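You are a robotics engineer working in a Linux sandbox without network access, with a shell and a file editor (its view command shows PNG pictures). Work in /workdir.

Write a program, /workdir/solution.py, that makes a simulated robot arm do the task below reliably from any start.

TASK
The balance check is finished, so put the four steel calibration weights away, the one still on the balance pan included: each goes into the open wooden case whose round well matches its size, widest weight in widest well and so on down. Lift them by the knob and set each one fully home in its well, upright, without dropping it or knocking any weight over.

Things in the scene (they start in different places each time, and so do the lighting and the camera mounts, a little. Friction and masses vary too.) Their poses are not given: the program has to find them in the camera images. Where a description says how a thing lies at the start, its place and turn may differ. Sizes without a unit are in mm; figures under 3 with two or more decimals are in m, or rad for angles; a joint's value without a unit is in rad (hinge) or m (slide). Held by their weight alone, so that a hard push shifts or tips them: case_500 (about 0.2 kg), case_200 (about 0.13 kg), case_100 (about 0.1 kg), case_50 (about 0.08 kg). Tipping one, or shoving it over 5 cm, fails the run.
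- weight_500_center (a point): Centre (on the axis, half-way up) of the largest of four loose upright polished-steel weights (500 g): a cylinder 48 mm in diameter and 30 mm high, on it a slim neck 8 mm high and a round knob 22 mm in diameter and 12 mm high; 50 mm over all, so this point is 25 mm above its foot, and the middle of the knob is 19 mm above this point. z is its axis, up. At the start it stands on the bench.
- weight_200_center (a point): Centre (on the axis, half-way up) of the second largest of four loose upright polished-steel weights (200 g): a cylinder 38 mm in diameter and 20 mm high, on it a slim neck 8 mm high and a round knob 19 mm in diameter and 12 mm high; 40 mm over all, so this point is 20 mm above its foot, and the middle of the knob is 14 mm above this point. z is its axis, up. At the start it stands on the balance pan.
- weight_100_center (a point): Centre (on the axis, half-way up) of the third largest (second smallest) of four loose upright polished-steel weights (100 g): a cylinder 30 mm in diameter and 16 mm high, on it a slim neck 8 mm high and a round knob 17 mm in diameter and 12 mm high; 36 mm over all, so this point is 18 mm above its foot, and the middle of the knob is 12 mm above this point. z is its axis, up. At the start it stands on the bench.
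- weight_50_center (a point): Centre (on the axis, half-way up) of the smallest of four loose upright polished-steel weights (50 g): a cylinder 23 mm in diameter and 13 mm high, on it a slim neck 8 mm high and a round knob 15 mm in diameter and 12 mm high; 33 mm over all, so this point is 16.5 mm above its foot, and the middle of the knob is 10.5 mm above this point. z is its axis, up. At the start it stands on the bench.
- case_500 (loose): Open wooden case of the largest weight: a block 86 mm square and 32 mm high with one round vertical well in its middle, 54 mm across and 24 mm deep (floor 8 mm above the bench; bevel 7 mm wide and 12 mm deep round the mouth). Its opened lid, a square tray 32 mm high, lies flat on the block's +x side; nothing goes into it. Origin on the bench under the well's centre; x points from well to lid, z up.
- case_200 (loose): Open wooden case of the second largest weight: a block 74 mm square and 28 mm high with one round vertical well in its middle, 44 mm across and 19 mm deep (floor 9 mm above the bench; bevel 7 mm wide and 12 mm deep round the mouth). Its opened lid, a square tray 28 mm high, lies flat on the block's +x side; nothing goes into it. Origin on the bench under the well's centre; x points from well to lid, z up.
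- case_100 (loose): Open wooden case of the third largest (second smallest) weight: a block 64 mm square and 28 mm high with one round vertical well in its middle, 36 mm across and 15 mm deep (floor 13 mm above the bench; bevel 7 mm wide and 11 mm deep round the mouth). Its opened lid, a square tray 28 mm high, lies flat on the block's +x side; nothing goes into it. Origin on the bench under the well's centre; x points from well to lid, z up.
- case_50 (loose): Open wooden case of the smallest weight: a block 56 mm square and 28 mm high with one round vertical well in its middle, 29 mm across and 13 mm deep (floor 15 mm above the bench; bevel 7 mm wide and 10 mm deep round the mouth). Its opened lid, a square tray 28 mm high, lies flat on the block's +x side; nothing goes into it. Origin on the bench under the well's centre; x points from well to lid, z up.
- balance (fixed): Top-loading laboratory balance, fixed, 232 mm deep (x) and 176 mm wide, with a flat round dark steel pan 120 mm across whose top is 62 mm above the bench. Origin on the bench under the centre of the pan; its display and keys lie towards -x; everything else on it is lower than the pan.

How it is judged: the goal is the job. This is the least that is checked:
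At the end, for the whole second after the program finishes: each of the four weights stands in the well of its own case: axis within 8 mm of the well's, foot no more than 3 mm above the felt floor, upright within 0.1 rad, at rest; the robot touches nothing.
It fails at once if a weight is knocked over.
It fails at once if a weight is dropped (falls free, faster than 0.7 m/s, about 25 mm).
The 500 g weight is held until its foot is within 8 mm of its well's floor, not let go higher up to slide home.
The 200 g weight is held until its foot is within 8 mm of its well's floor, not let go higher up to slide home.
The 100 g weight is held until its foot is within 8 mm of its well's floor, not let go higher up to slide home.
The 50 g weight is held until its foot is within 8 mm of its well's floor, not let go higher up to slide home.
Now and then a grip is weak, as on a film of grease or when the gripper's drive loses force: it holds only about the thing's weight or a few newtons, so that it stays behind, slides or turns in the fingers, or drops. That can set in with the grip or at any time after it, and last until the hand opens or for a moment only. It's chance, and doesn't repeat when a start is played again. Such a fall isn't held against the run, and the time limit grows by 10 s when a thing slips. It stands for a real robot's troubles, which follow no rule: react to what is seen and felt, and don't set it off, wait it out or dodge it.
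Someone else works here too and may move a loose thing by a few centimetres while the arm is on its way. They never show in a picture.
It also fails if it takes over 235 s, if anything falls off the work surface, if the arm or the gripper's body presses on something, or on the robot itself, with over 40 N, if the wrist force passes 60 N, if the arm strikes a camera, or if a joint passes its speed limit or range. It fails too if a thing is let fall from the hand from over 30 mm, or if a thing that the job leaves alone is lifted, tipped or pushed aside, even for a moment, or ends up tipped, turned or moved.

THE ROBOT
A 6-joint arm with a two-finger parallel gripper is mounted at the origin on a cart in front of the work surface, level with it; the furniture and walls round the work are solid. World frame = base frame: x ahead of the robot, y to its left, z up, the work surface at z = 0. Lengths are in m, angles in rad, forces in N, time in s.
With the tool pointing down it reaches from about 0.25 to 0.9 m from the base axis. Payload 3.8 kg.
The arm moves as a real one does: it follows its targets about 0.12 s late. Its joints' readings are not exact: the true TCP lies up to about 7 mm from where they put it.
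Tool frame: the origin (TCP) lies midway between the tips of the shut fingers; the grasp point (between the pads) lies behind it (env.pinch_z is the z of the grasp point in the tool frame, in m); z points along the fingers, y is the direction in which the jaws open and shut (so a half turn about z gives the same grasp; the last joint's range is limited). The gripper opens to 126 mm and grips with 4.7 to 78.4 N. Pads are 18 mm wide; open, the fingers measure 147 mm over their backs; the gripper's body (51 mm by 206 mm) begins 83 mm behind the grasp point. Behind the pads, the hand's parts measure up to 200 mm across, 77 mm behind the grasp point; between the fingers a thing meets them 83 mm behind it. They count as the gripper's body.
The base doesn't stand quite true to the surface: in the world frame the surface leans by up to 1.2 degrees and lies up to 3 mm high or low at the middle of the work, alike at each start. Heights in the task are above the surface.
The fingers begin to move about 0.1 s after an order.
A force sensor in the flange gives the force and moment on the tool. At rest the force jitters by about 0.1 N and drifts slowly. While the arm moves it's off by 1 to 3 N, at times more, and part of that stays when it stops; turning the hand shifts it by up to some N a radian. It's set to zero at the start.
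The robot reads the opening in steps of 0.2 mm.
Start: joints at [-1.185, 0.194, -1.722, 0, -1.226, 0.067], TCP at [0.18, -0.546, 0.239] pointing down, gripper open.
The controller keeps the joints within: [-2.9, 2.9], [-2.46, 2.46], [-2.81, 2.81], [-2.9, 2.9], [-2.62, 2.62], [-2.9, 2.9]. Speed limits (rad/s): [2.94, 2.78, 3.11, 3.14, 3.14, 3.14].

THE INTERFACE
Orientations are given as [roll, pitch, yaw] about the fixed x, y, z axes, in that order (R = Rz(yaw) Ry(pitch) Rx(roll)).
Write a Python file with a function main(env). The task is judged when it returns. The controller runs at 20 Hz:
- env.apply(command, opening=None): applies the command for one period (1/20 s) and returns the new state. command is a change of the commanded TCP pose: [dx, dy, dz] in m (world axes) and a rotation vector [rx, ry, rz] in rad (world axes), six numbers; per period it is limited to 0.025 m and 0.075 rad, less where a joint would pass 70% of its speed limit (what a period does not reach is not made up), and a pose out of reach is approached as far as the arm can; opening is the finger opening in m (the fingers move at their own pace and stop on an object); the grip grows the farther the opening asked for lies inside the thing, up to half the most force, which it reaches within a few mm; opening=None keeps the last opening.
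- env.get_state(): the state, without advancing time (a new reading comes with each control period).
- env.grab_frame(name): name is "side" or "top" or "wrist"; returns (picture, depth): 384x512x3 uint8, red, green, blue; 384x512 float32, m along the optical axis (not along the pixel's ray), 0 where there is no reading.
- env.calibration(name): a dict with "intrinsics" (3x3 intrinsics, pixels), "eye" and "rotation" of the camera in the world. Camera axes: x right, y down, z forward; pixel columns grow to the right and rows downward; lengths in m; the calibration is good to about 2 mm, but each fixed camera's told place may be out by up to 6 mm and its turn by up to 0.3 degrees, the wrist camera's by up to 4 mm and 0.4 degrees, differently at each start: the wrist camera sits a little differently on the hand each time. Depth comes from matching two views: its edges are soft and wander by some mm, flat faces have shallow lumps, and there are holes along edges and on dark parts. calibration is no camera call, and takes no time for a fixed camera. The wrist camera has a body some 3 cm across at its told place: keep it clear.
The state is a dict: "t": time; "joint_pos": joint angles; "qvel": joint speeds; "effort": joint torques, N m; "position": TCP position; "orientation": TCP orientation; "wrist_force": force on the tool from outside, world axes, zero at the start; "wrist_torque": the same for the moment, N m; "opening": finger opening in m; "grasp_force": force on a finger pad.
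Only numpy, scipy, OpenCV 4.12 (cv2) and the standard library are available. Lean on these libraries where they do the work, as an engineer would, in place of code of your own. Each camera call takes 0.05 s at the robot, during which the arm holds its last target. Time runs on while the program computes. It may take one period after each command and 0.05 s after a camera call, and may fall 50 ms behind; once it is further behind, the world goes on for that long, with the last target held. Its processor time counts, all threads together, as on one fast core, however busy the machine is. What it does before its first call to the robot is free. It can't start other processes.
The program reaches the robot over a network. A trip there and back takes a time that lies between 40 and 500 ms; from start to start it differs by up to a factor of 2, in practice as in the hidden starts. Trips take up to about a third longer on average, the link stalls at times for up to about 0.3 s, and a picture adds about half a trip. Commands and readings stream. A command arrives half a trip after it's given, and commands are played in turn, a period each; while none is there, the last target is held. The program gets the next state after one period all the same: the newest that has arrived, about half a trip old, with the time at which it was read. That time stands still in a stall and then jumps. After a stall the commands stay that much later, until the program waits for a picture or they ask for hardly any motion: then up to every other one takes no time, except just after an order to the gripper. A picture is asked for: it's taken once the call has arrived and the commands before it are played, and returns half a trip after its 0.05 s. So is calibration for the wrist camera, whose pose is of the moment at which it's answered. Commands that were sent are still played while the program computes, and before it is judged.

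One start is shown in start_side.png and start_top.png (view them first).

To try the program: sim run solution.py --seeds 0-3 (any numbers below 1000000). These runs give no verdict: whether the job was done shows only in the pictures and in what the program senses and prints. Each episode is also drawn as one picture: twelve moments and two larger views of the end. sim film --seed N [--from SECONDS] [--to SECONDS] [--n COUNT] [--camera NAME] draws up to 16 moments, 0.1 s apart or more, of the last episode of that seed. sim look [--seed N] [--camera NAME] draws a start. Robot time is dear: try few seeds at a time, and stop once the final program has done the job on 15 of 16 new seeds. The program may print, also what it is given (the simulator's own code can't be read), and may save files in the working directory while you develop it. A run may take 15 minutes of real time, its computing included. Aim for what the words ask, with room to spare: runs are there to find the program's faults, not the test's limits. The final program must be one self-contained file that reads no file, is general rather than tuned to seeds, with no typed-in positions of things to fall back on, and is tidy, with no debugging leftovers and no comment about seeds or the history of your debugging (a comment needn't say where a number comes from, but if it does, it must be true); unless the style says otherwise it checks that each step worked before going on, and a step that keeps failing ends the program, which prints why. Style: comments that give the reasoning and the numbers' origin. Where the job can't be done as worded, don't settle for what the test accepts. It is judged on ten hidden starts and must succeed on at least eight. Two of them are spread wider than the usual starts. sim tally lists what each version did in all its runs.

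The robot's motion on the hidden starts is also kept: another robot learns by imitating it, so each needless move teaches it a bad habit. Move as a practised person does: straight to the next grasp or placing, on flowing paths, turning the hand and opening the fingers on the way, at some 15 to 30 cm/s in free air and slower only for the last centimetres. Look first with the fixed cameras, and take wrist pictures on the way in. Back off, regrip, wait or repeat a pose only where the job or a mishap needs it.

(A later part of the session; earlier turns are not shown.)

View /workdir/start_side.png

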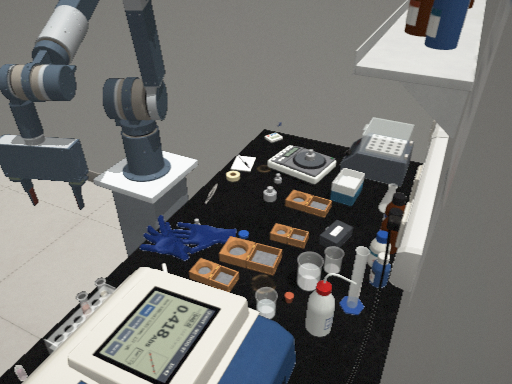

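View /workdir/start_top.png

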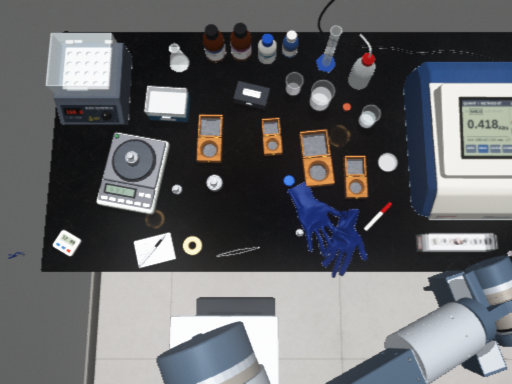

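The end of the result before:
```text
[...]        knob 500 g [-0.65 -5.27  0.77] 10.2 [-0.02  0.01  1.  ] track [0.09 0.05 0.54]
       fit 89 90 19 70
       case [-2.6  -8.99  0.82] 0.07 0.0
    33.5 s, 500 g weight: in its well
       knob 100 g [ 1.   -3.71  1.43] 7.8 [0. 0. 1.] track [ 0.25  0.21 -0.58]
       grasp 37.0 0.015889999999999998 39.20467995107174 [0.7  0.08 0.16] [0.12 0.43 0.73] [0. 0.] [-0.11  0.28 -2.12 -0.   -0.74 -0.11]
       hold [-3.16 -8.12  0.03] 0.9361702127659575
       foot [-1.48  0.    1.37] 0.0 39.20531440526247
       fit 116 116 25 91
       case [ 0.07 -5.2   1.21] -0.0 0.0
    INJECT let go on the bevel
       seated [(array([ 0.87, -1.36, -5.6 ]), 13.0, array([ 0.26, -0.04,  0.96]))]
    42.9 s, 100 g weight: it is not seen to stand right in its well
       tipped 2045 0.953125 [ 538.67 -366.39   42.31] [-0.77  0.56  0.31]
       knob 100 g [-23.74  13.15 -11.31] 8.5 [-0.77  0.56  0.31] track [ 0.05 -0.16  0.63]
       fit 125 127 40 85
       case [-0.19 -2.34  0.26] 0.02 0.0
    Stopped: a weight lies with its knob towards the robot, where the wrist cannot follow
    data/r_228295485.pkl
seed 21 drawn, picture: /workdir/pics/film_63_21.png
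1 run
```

```bash
cd /workdir && md5sum solution.py && sim run solution.py --seeds 300-303
```

```text
8915972ae6513717079dbfe77f3a12c7  solution.py
seed 300: ran (46.55 s, 0.07 s of it while the program computed)
  peaks (forces smoothed over 0.04 s; joint_speed as a share of its limit): {'wrist_N': 21.78, 'joint_speed': 0.2}; upsets: ['weight_500 was moved 15 mm at 4.2 s']
  printed:
    12.7 s, 100 g weight: in its well
    23.3 s, 200 g weight: in its well
    33.3 s, 500 g weight: in its well
    44.0 s, 50 g weight: in its well
seed 301: ran (45.09 s, 0.07 s of it while the program computed)
  peaks (forces smoothed over 0.04 s; joint_speed as a share of its limit): {'wrist_N': 28.61, 'joint_speed': 0.22}; upsets: ['weight_500 was moved 23 mm at 3.3 s']
  printed:
    12.2 s, 500 g weight: in its well
    21.7 s, 50 g weight: in its well
    31.2 s, 100 g weight: in its well
    42.5 s, 200 g weight: in its well
seed 302: ran (51.74 s, 0.07 s of it while the program computed)
  peaks (forces smoothed over 0.04 s; joint_speed as a share of its limit): {'wrist_N': 6.43, 'joint_speed': 0.23}; upsets: ['weight_500 was moved 35 mm at 5.5 s']
  printed:
    12.3 s, 100 g weight: in its well
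    23.2 s, 50 g weight: in its well
    35.4 s, 200 g weight: in its well
    39.5 s, 500 g weight: it was not where it was expected
    49.2 s, 500 g weight: in its well
seed 303: ran (45.04 s, 0.12 s of it while the program computed)
  peaks (forces smoothed over 0.04 s; joint_speed as a share of its limit): {'wrist_N': 19.94, 'joint_speed': 0.23}
  printed:
    11.7 s, 500 g weight: in its well
    16.8 s, 100 g weight: it slipped out of the fingers
    24.4 s, 100 g weight: in its well
    33.9 s, 200 g weight: in its well
    42.7 s, 50 g weight: in its well
seed 300 drawn, picture: /workdir/pics/film_67_300.png
seed 301 drawn, picture: /workdir/pics/film_67_301.png
seed 302 drawn, picture: /workdir/pics/film_67_302.png
seed 303 drawn, picture: /workdir/pics/film_67_303.png
4 run
```

View /workdir/pics/film_67_302.png

View /workdir/pics/film_67_303.png

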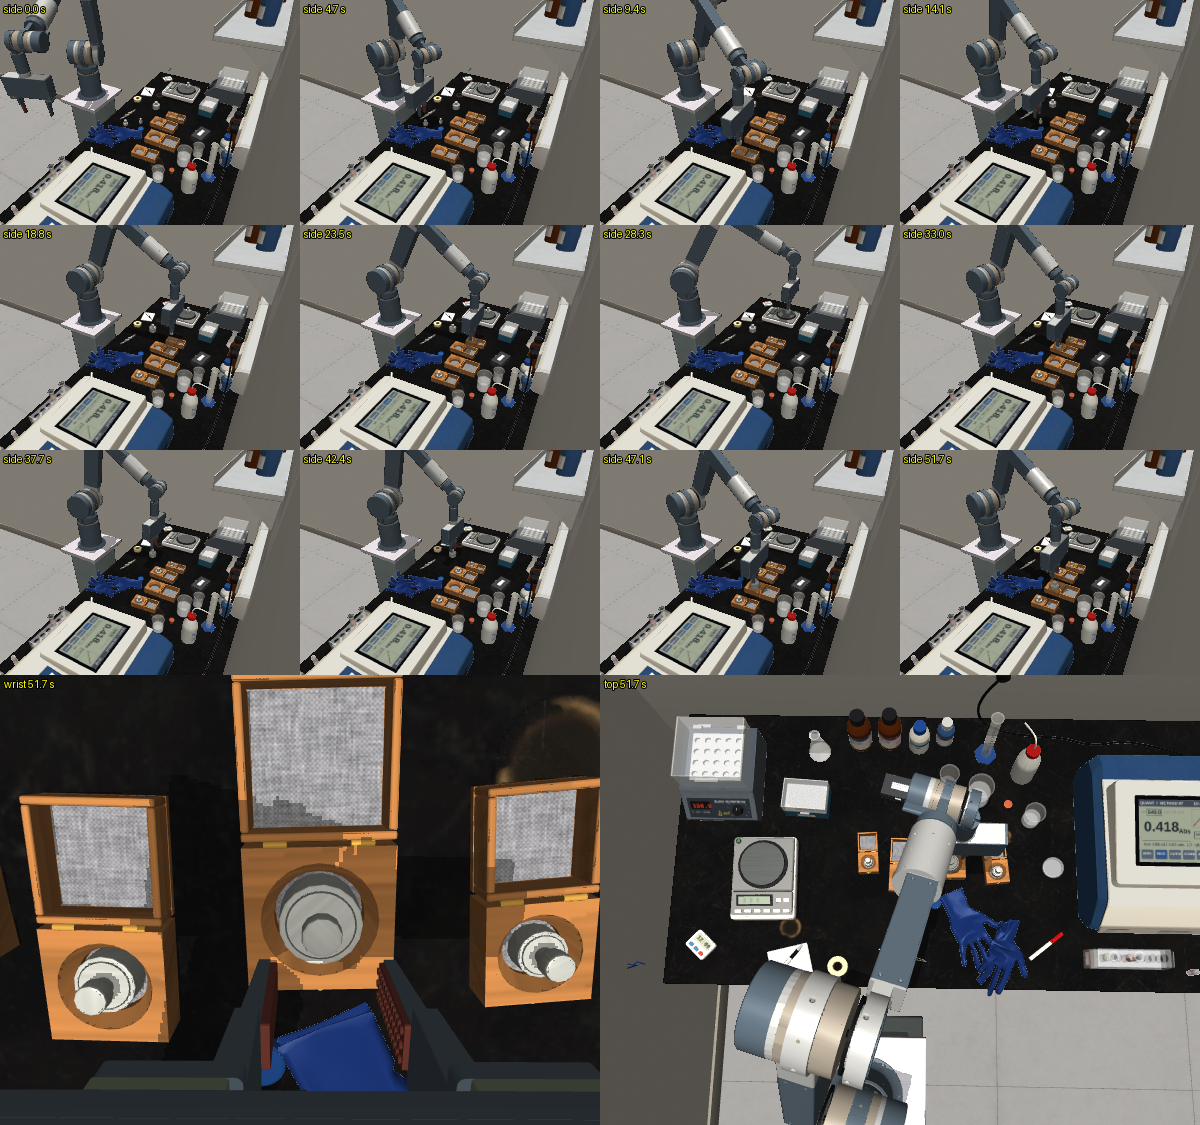

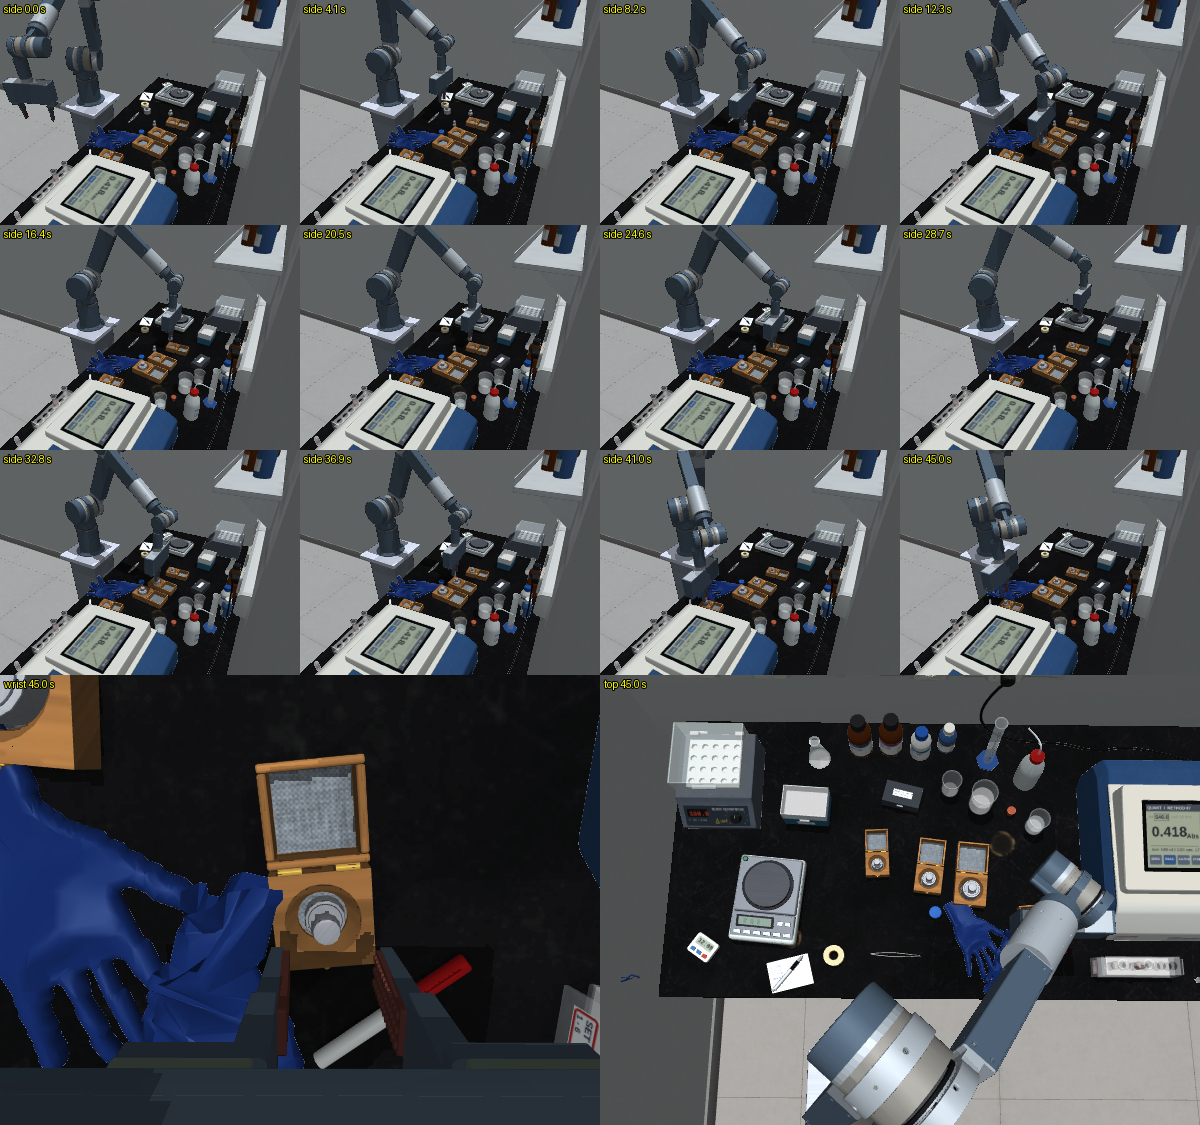

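```bash
cd /workdir && sim run solution.py --seeds 304-307
```

```text
seed 304: ran (45.51 s, 0.06 s of it while the program computed)
  peaks (forces smoothed over 0.04 s; joint_speed as a share of its limit): {'wrist_N': 30.75, 'joint_speed': 0.21}
  printed:
    11.8 s, 50 g weight: in its well
    23.2 s, 200 g weight: in its well
    33.7 s, 500 g weight: in its well
    43.0 s, 100 g weight: in its well
seed 305: ran (55.61 s, 0.07 s of it while the program computed)
  peaks (forces smoothed over 0.04 s; joint_speed as a share of its limit): {'wrist_N': 23.82, 'joint_speed': 0.24}; upsets: ['weight_500 was moved 32 mm at 3.4 s']
  printed:
    12.9 s, 500 g weight: in its well
    23.3 s, 200 g weight: in its well
    33.5 s, 100 g weight: in its well
    38.8 s, 50 g weight: it slipped out of the fingers
    43.7 s, 50 g weight: it slipped out of the fingers
    53.1 s, 50 g weight: in its well
seed 306: ran (44.09 s, 0.07 s of it while the program computed)
  peaks (forces smoothed over 0.04 s; joint_speed as a share of its limit): {'wrist_N': 25.92, 'joint_speed': 0.2}; upsets: ['weight_500 was moved 31 mm at 2.9 s']
  printed:
    11.5 s, 500 g weight: in its well
    21.6 s, 200 g weight: in its well
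    31.9 s, 50 g weight: in its well
    41.6 s, 100 g weight: in its well
seed 307: ran (44.34 s, 0.12 s of it while the program computed)
  peaks (forces smoothed over 0.04 s; joint_speed as a share of its limit): {'wrist_N': 19.05, 'joint_speed': 0.19}
  printed:
    11.7 s, 50 g weight: in its well
    22.4 s, 200 g weight: in its well
    32.3 s, 500 g weight: in its well
    41.9 s, 100 g weight: in its well
seed 304 drawn, picture: /workdir/pics/film_71_304.png
seed 305 drawn, picture: /workdir/pics/film_71_305.png
seed 306 drawn, picture: /workdir/pics/film_71_306.png
seed 307 drawn, picture: /workdir/pics/film_71_307.png
4 run
```

View /workdir/pics/film_71_305.png

```bash
cd /workdir && sim film --seed 305 --from 36 --to 47 --n 16 --camera wrist
```

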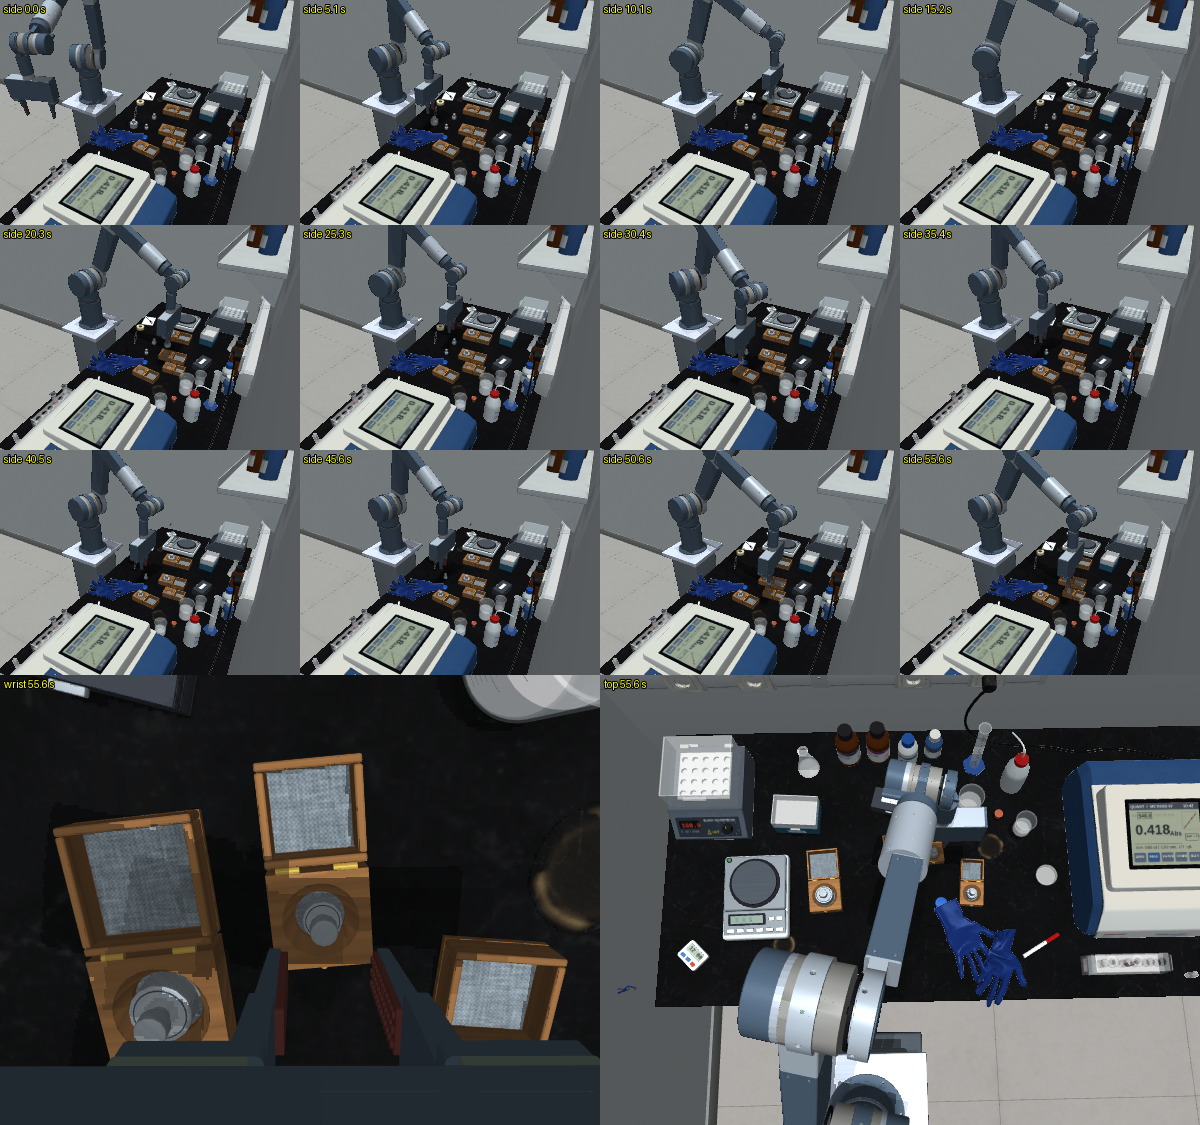

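```text
picture: /workdir/pics/part_0_305.png
```

View /workdir/pics/part_0_305.png

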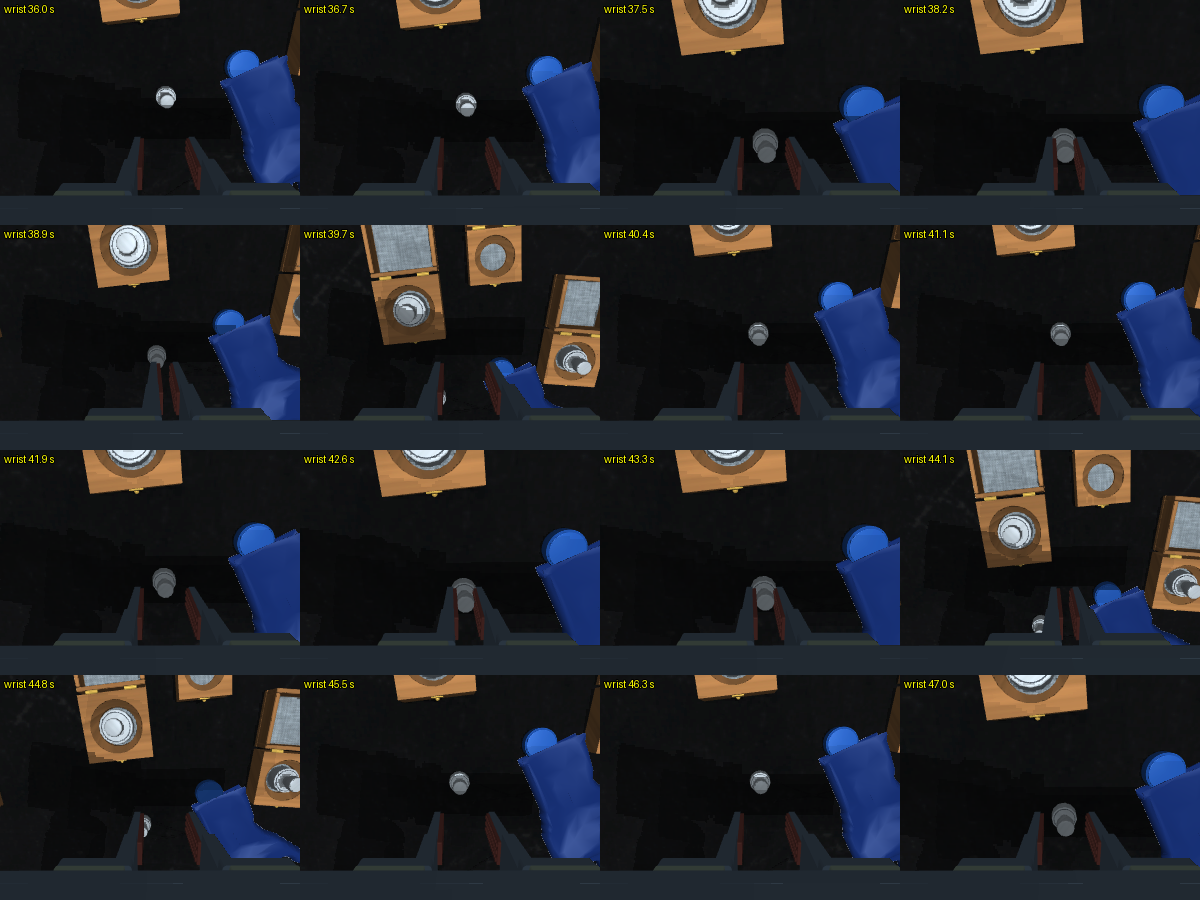

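```bash
cd /workdir && sim run solution.py --seeds 308-311
```

```text
seed 308: ran (40.13 s, 0.07 s of it while the program computed)
  peaks (forces smoothed over 0.04 s; joint_speed as a share of its limit): {'wrist_N': 24.98, 'joint_speed': 0.39}; upsets: ['weight_500 was moved 21 mm at 3.1 s']
  printed:
    11.1 s, 500 g weight: in its well
    19.4 s, 50 g weight: in its well
    28.6 s, 200 g weight: in its well
    37.8 s, 100 g weight: in its well
seed 309: ran (42.62 s, 0.07 s of it while the program computed)
  peaks (forces smoothed over 0.04 s; joint_speed as a share of its limit): {'wrist_N': 16.42, 'joint_speed': 0.22}
  printed:
    11.2 s, 100 g weight: in its well
    21.8 s, 200 g weight: in its well
    30.7 s, 50 g weight: in its well
    40.1 s, 500 g weight: in its well
seed 310: ran (45.73 s, 0.06 s of it while the program computed)
  peaks (forces smoothed over 0.04 s; joint_speed as a share of its limit): {'wrist_N': 15.86, 'joint_speed': 0.21}
  printed:
    12.2 s, 500 g weight: in its well
    22.5 s, 100 g weight: in its well
    31.8 s, 50 g weight: in its well
    43.3 s, 200 g weight: in its well
seed 311: ran (48.72 s, 0.07 s of it while the program computed)
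  peaks (forces smoothed over 0.04 s; joint_speed as a share of its limit): {'wrist_N': 22.65, 'joint_speed': 0.23}
  printed:
    12.3 s, 500 g weight: in its well
    22.6 s, 200 g weight: in its well
    31.8 s, 100 g weight: in its well
    36.8 s, 50 g weight: it slipped out of the fingers
    46.2 s, 50 g weight: in its well
seed 308 drawn, picture: /workdir/pics/film_75_308.png
seed 309 drawn, picture: /workdir/pics/film_75_309.png
seed 310 drawn, picture: /workdir/pics/film_75_310.png
seed 311 drawn, picture: /workdir/pics/film_75_311.png
4 run
```

```bash
cd /workdir && sim run solution.py --seeds 312-315
```

```text
seed 312: ran (53.13 s, 0.07 s of it while the program computed)
  peaks (forces smoothed over 0.04 s; joint_speed as a share of its limit): {'wrist_N': 16.74, 'joint_speed': 0.22}; upsets: ['weight_500 was moved 31 mm at 7.3 s']
  printed:
    5.9 s, 50 g weight: it was not where it was expected
    15.1 s, 100 g weight: in its well
    19.7 s, 500 g weight: it was not where it was expected
    28.5 s, 500 g weight: in its well
    38.5 s, 50 g weight: in its well
    50.6 s, 200 g weight: in its well
seed 313: ran (46.45 s, 0.06 s of it while the program computed)
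  peaks (forces smoothed over 0.04 s; joint_speed as a share of its limit): {'wrist_N': 20.37, 'joint_speed': 0.46}; upsets: ['weight_500 was moved 16 mm at 3.5 s']
  printed:
    12.3 s, 500 g weight: in its well
    22.6 s, 100 g weight: in its well
    32.0 s, 50 g weight: in its well
    43.9 s, 200 g weight: in its well
seed 314: ran (50.59 s, 0.12 s of it while the program computed)
  peaks (forces smoothed over 0.04 s; joint_speed as a share of its limit): {'wrist_N': 30.17, 'joint_speed': 0.21}; upsets: ['weight_500 was moved 18 mm at 4.4 s']
  printed:
    12.7 s, 100 g weight: in its well
    24.1 s, 500 g weight: it is not seen to stand right in its well
    25.9 s, 500 g weight: in its well
    37.1 s, 200 g weight: in its well
    48.0 s, 50 g weight: in its well
seed 315: ran (48.72 s, 0.07 s of it while the program computed)
  peaks (forces smoothed over 0.04 s; joint_speed as a share of its limit): {'wrist_N': 10.65, 'joint_speed': 0.37}
  printed:
    12.0 s, 500 g weight: in its well
    22.4 s, 200 g weight: in its well
    32.6 s, 100 g weight: in its well
    46.2 s, 50 g weight: in its well
seed 312 drawn, picture: /workdir/pics/film_79_312.png
seed 313 drawn, picture: /workdir/pics/film_79_313.png
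seed 314 drawn, picture: /workdir/pics/film_79_314.png
seed 315 drawn, picture: /workdir/pics/film_79_315.png
4 run
```

```bash
cd /workdir && python3 - <<'E'
import cv2,glob,numpy as np
for b in range(2):
    rows=[]
    for s in range(300+8*b,308+8*b):
        im=cv2.imread(glob.glob(f'pics/film_*_{s}.png')[-1])[675:]
        w=cv2.resize(im[:,:600],(440,330)); t=cv2.resize(im[110:310,720-20:1080],(627,330))
        r=np.hstack([w,t]);cv2.putText(r,str(s),(200,25),0,0.9,(0,255,255),2);rows.append(r)
    cv2.imwrite(f'end{b}.png',np.vstack([np.hstack(rows[i:i+2]) for i in range(0,8,2)]))
E
sim film --seed 312 --from 2 --to 22 --n 16 --camera wrist; sim film --seed 314 --from 20 --to 27 --n 16 --camera wrist; sim film --seed 315 --from 35 --to 47 --n 16 --camera wrist
```

View /workdir/end0.png

View /workdir/end1.png

```text
picture: /workdir/pics/part_1_312.png
picture: /workdir/pics/part_2_314.png
picture: /workdir/pics/part_3_315.png
```

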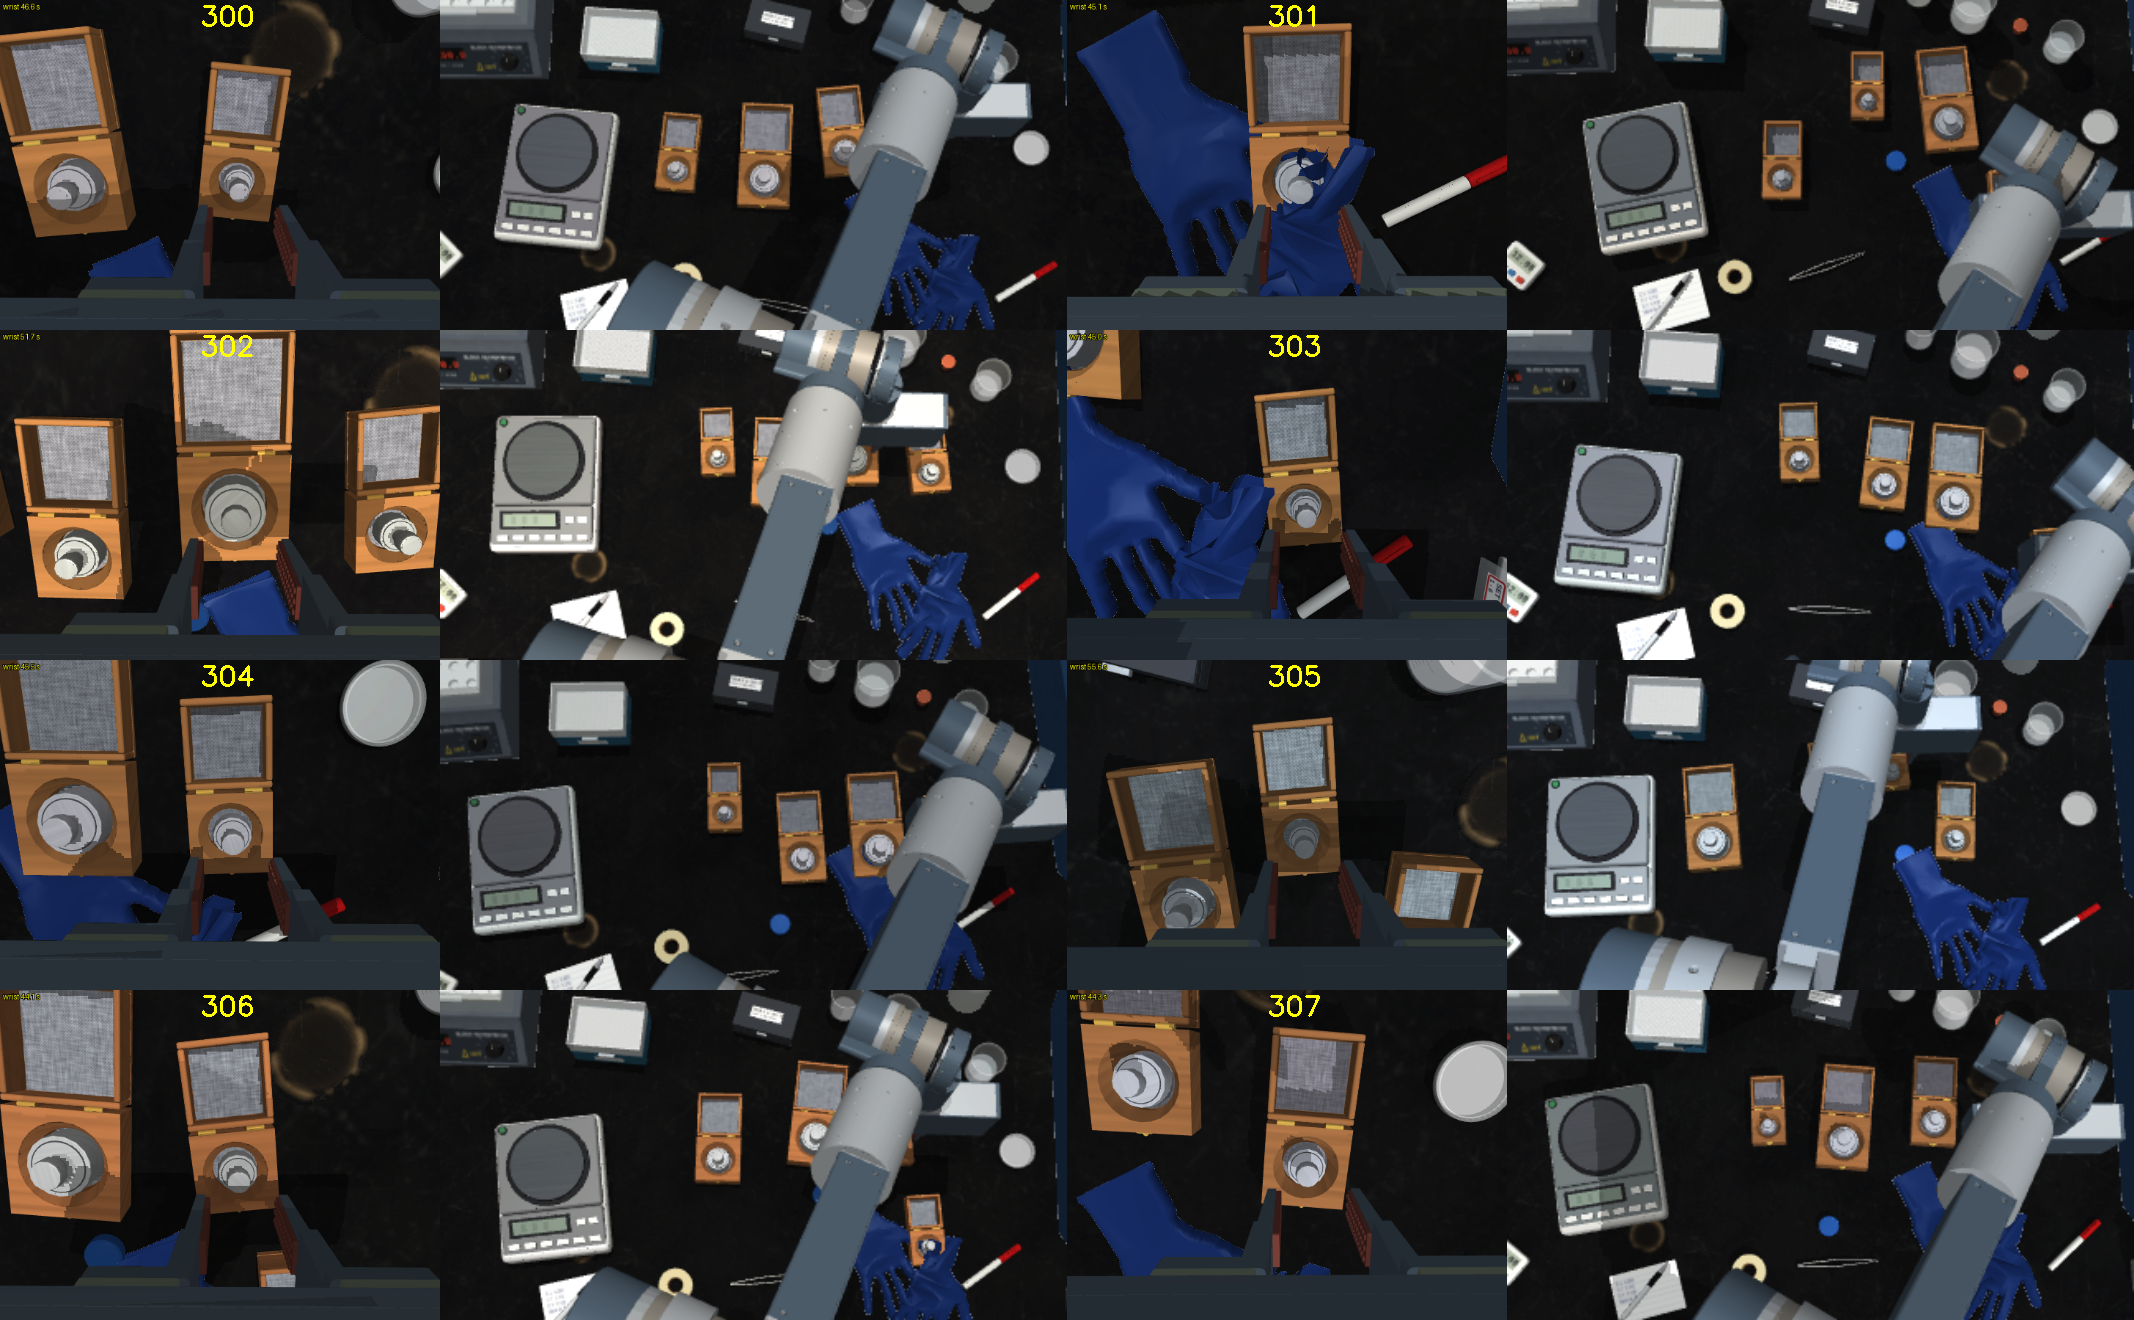

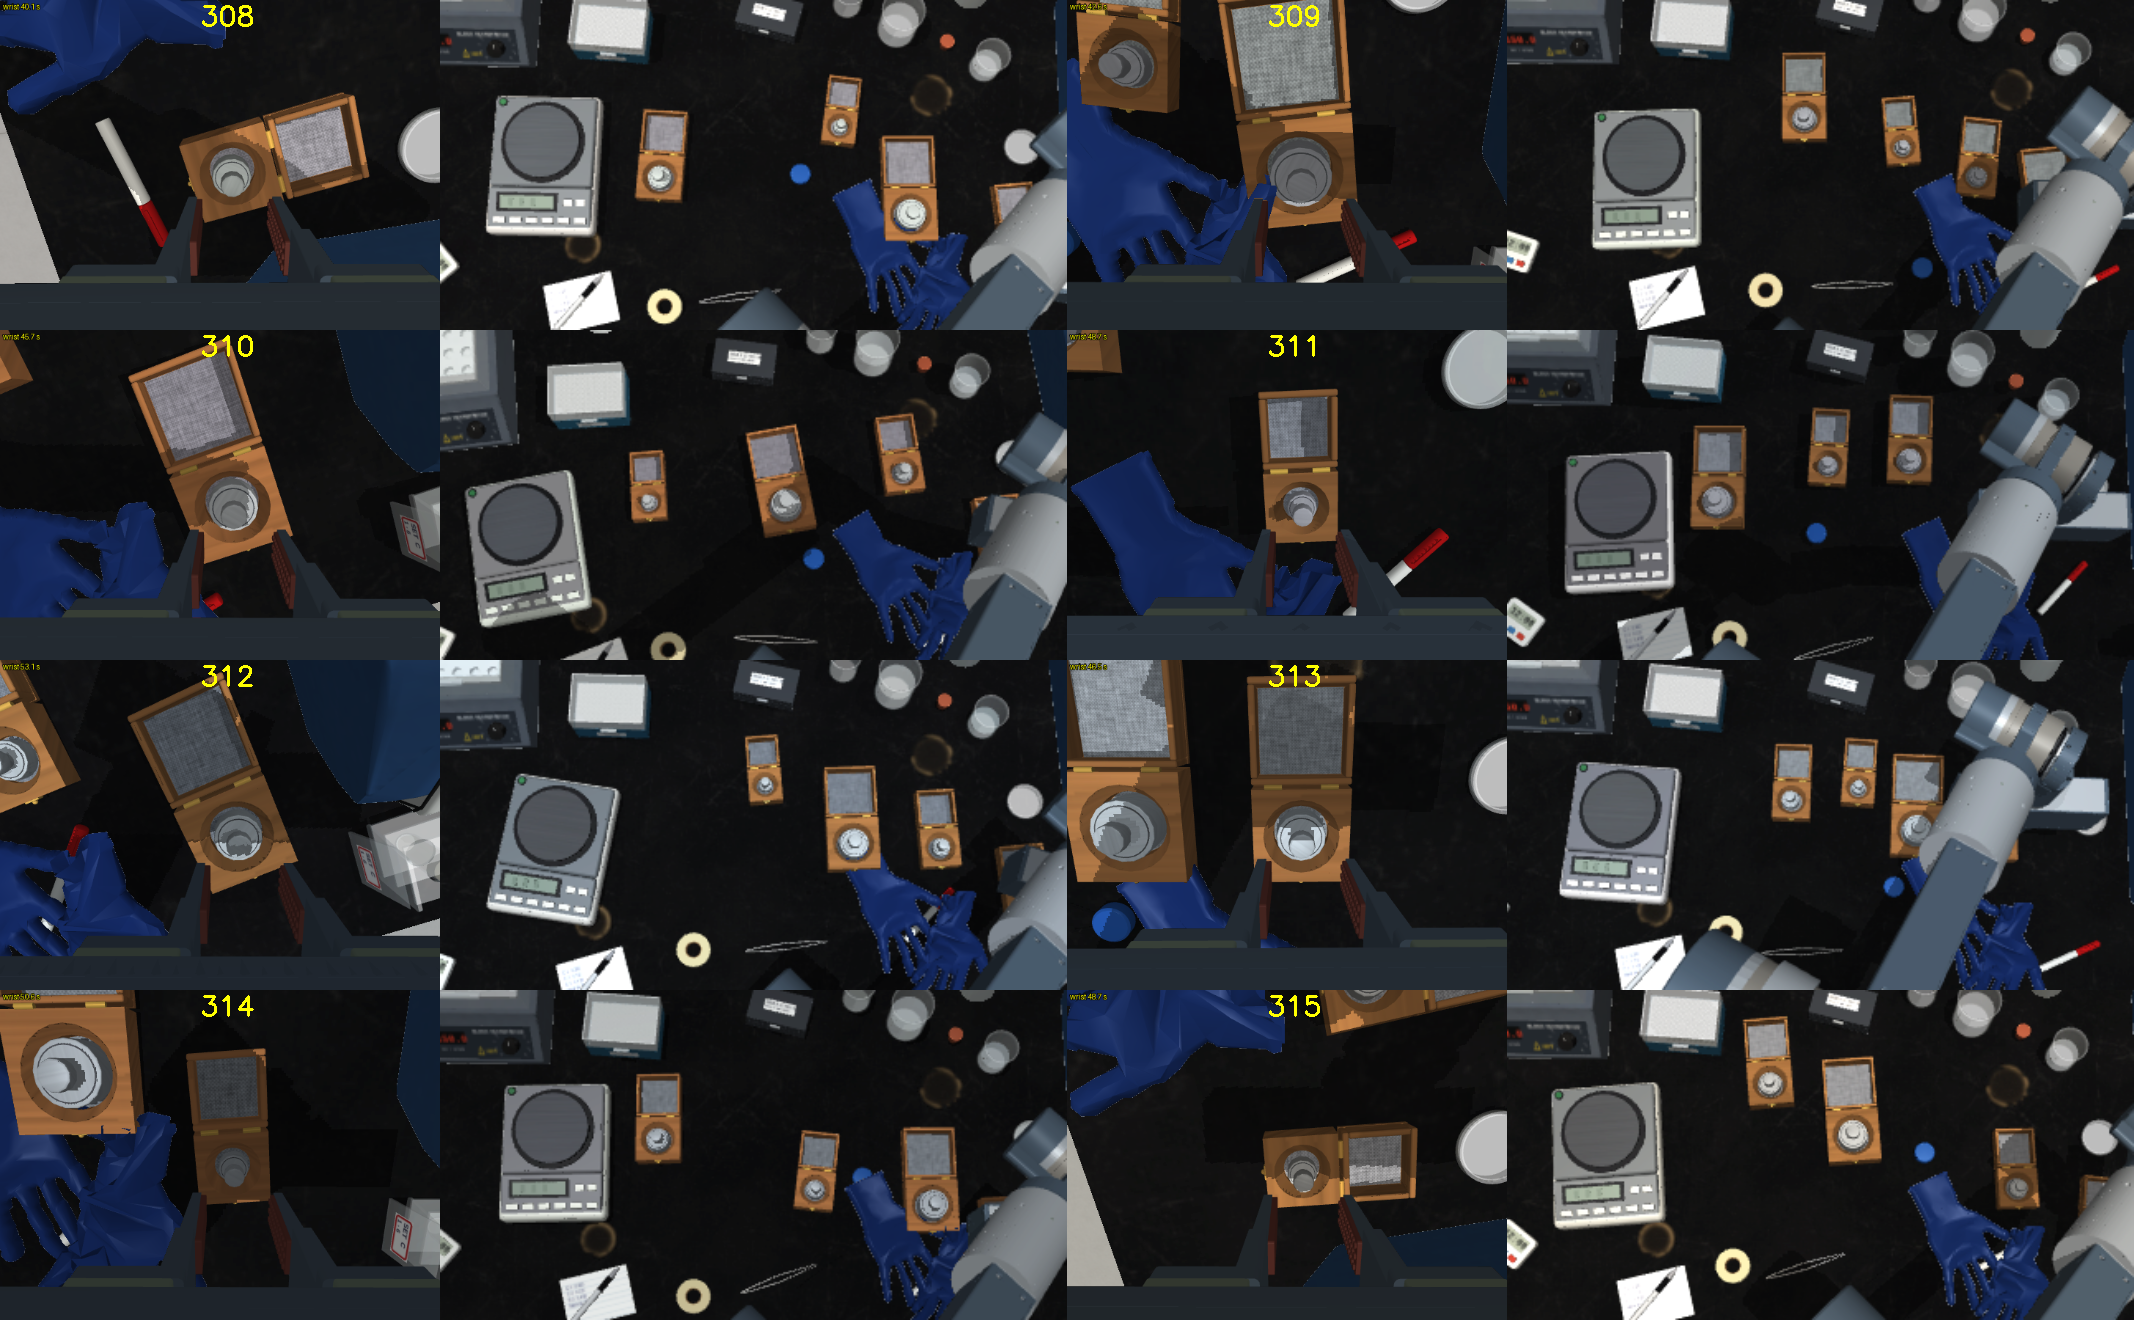

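View /workdir/pics/part_1_312.png

View /workdir/pics/part_2_314.png

View /workdir/pics/part_3_315.png

```bash
cd /workdir && md5sum solution.py && sim tally | tail -30; grep -n -i -E "seed|DBG|open\(|pickle" solution.py; grep -n "^import\|^from\|print(" solution.py
```

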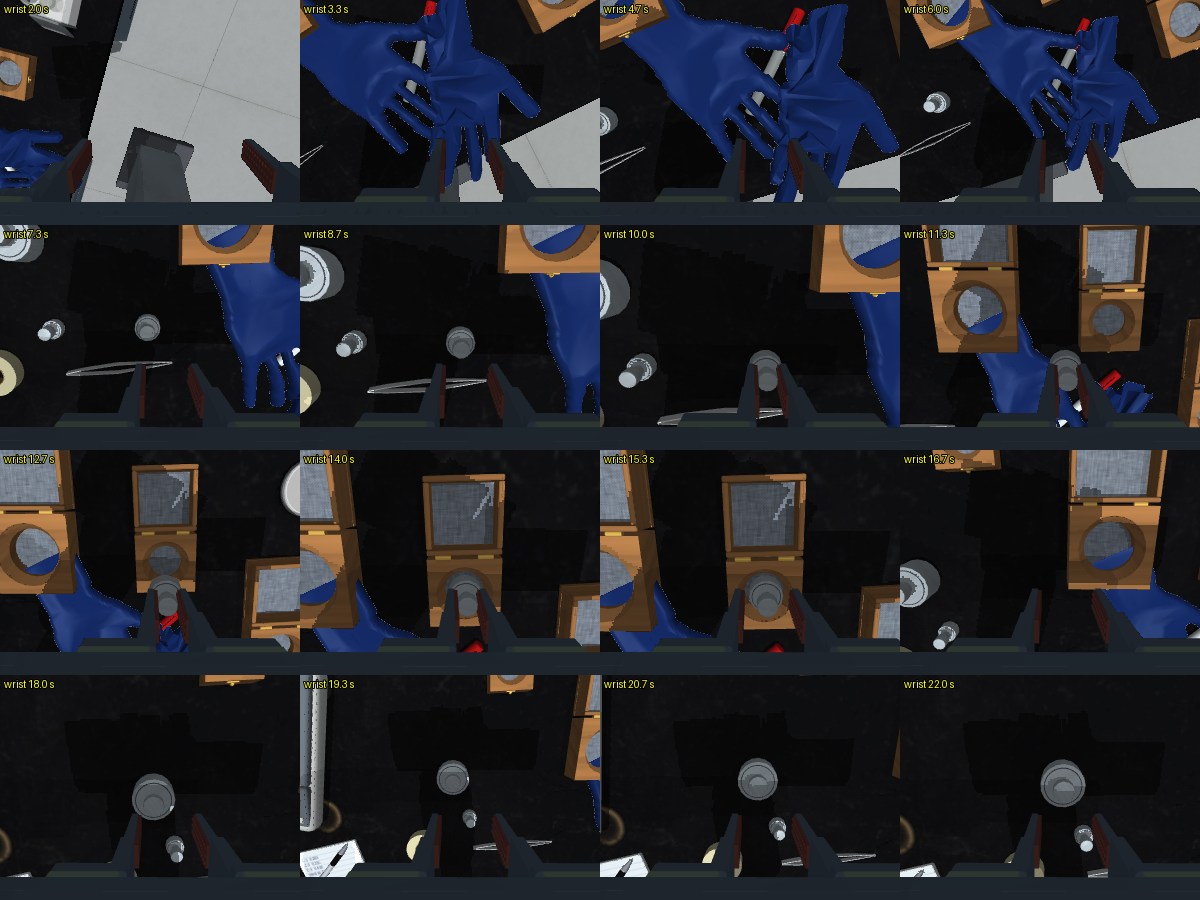

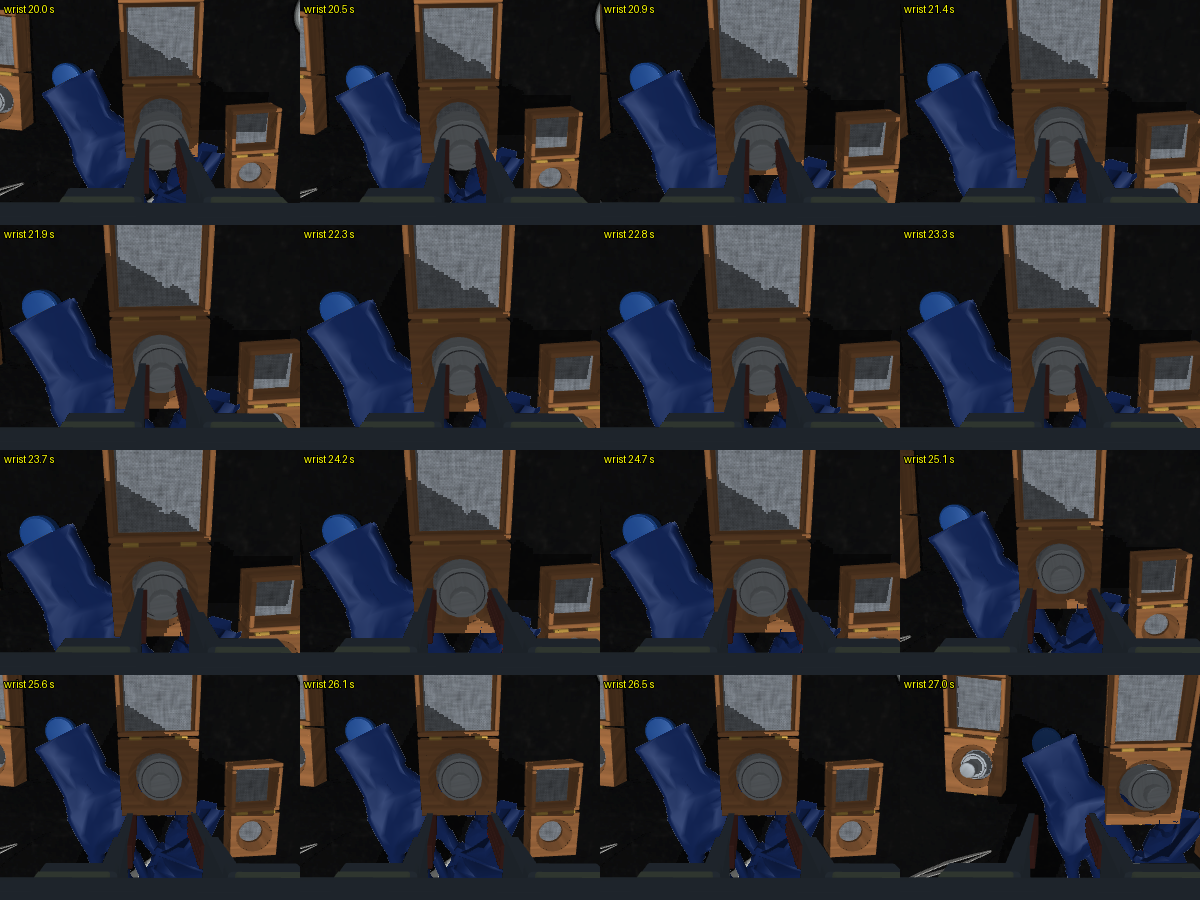

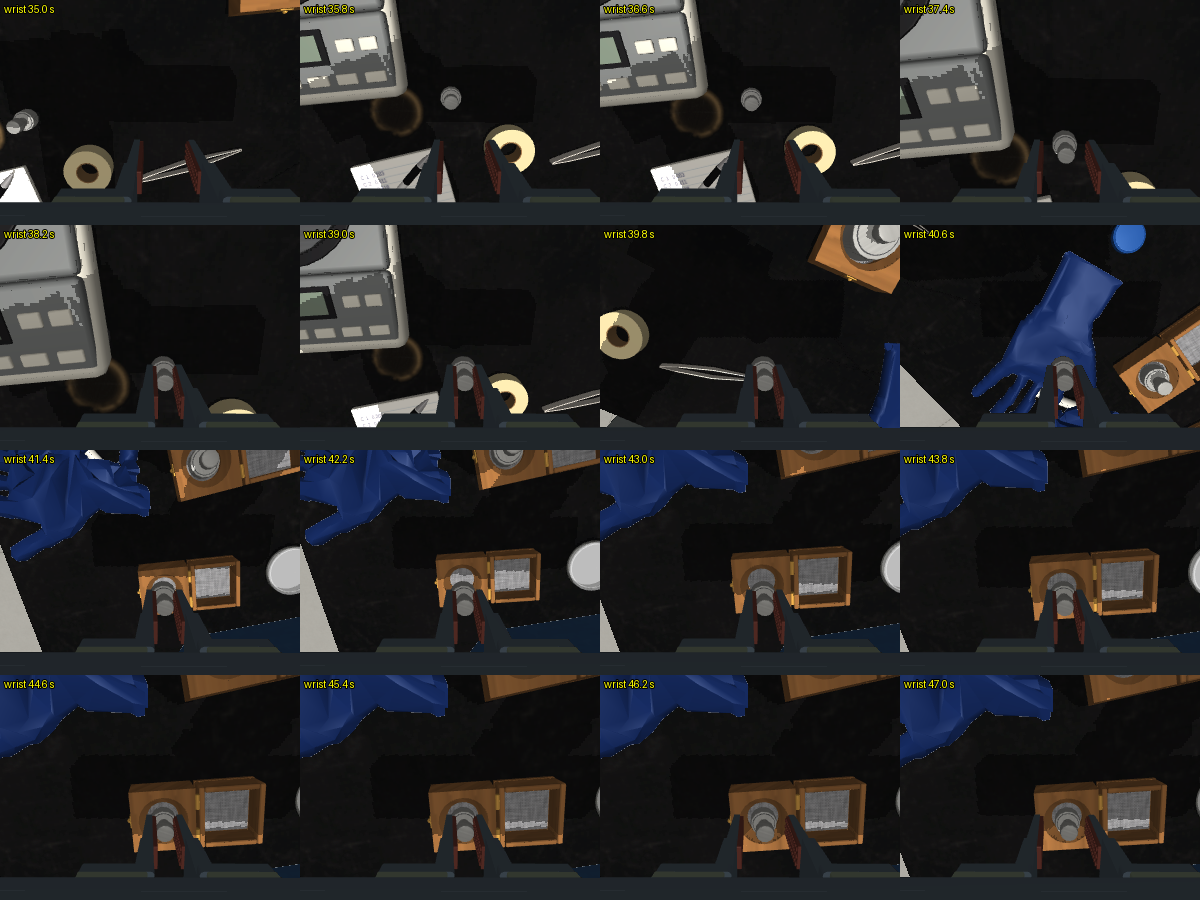

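```text
8915972ae6513717079dbfe77f3a12c7  solution.py
versions 1-8: 42 runs
version 9, devinj.py: 2 runs, on seeds 6-7; peak wrist force 10 N, highest fall 53 mm, largest shift of a thing to be left alone 8 mm
version 10, dev.py: 4 runs, on seeds 8-11; peak wrist force 23 N, highest fall 0 mm, largest shift of a thing to be left alone 0 mm
version 11, devinj.py: 2 runs, on seeds 12-13; peak wrist force 60 N, highest fall 24 mm, largest shift of a thing to be left alone 0 mm
version 12, devinj.py: 3 runs, on seeds 12-14; peak wrist force 38 N, highest fall 32 mm, largest shift of a thing to be left alone 0 mm
version 13, devinj.py: 2 runs, on seeds 14-15; peak wrist force 6 N, highest fall 42 mm, largest shift of a thing to be left alone 0 mm
version 14, devinj.py: 1 runs, on seeds 16; peak wrist force 30 N, highest fall 0 mm, largest shift of a thing to be left alone 0 mm
version 15, devinj.py: 1 runs, on seeds 17; peak wrist force 6 N, highest fall 2 mm, largest shift of a thing to be left alone 0 mm
version 16, devinj.py: 1 runs, on seeds 17; peak wrist force 24 N, highest fall 2 mm, largest shift of a thing to be left alone 0 mm
version 17, devinj.py: 3 runs, on seeds 18-20; peak wrist force 51 N, highest fall 45 mm, largest shift of a thing to be left alone 0 mm
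version 18, devinj.py: 1 runs, on seeds 21; peak wrist force 24 N, highest fall 2 mm, largest shift of a thing to be left alone 0 mm
version 19, devinj.py: 1 runs, on seeds 21; peak wrist force 6 N, highest fall 4 mm, largest shift of a thing to be left alone 0 mm
version 20, solution.py as it stands: 16 runs, on seeds 300-315; peak wrist force 31 N, highest fall 0 mm, largest shift of a thing to be left alone 0 mm
10:import itertools
11:from collections import namedtuple
13:import cv2
14:import numpy as np
15:from scipy import optimize
16:from scipy.spatial.transform import Rotation
819:        print(f"{self.arm.state['t']:.1f} s, {kind.name} weight: {news}")
1126:        print(f"Stopped: {failure}")
```

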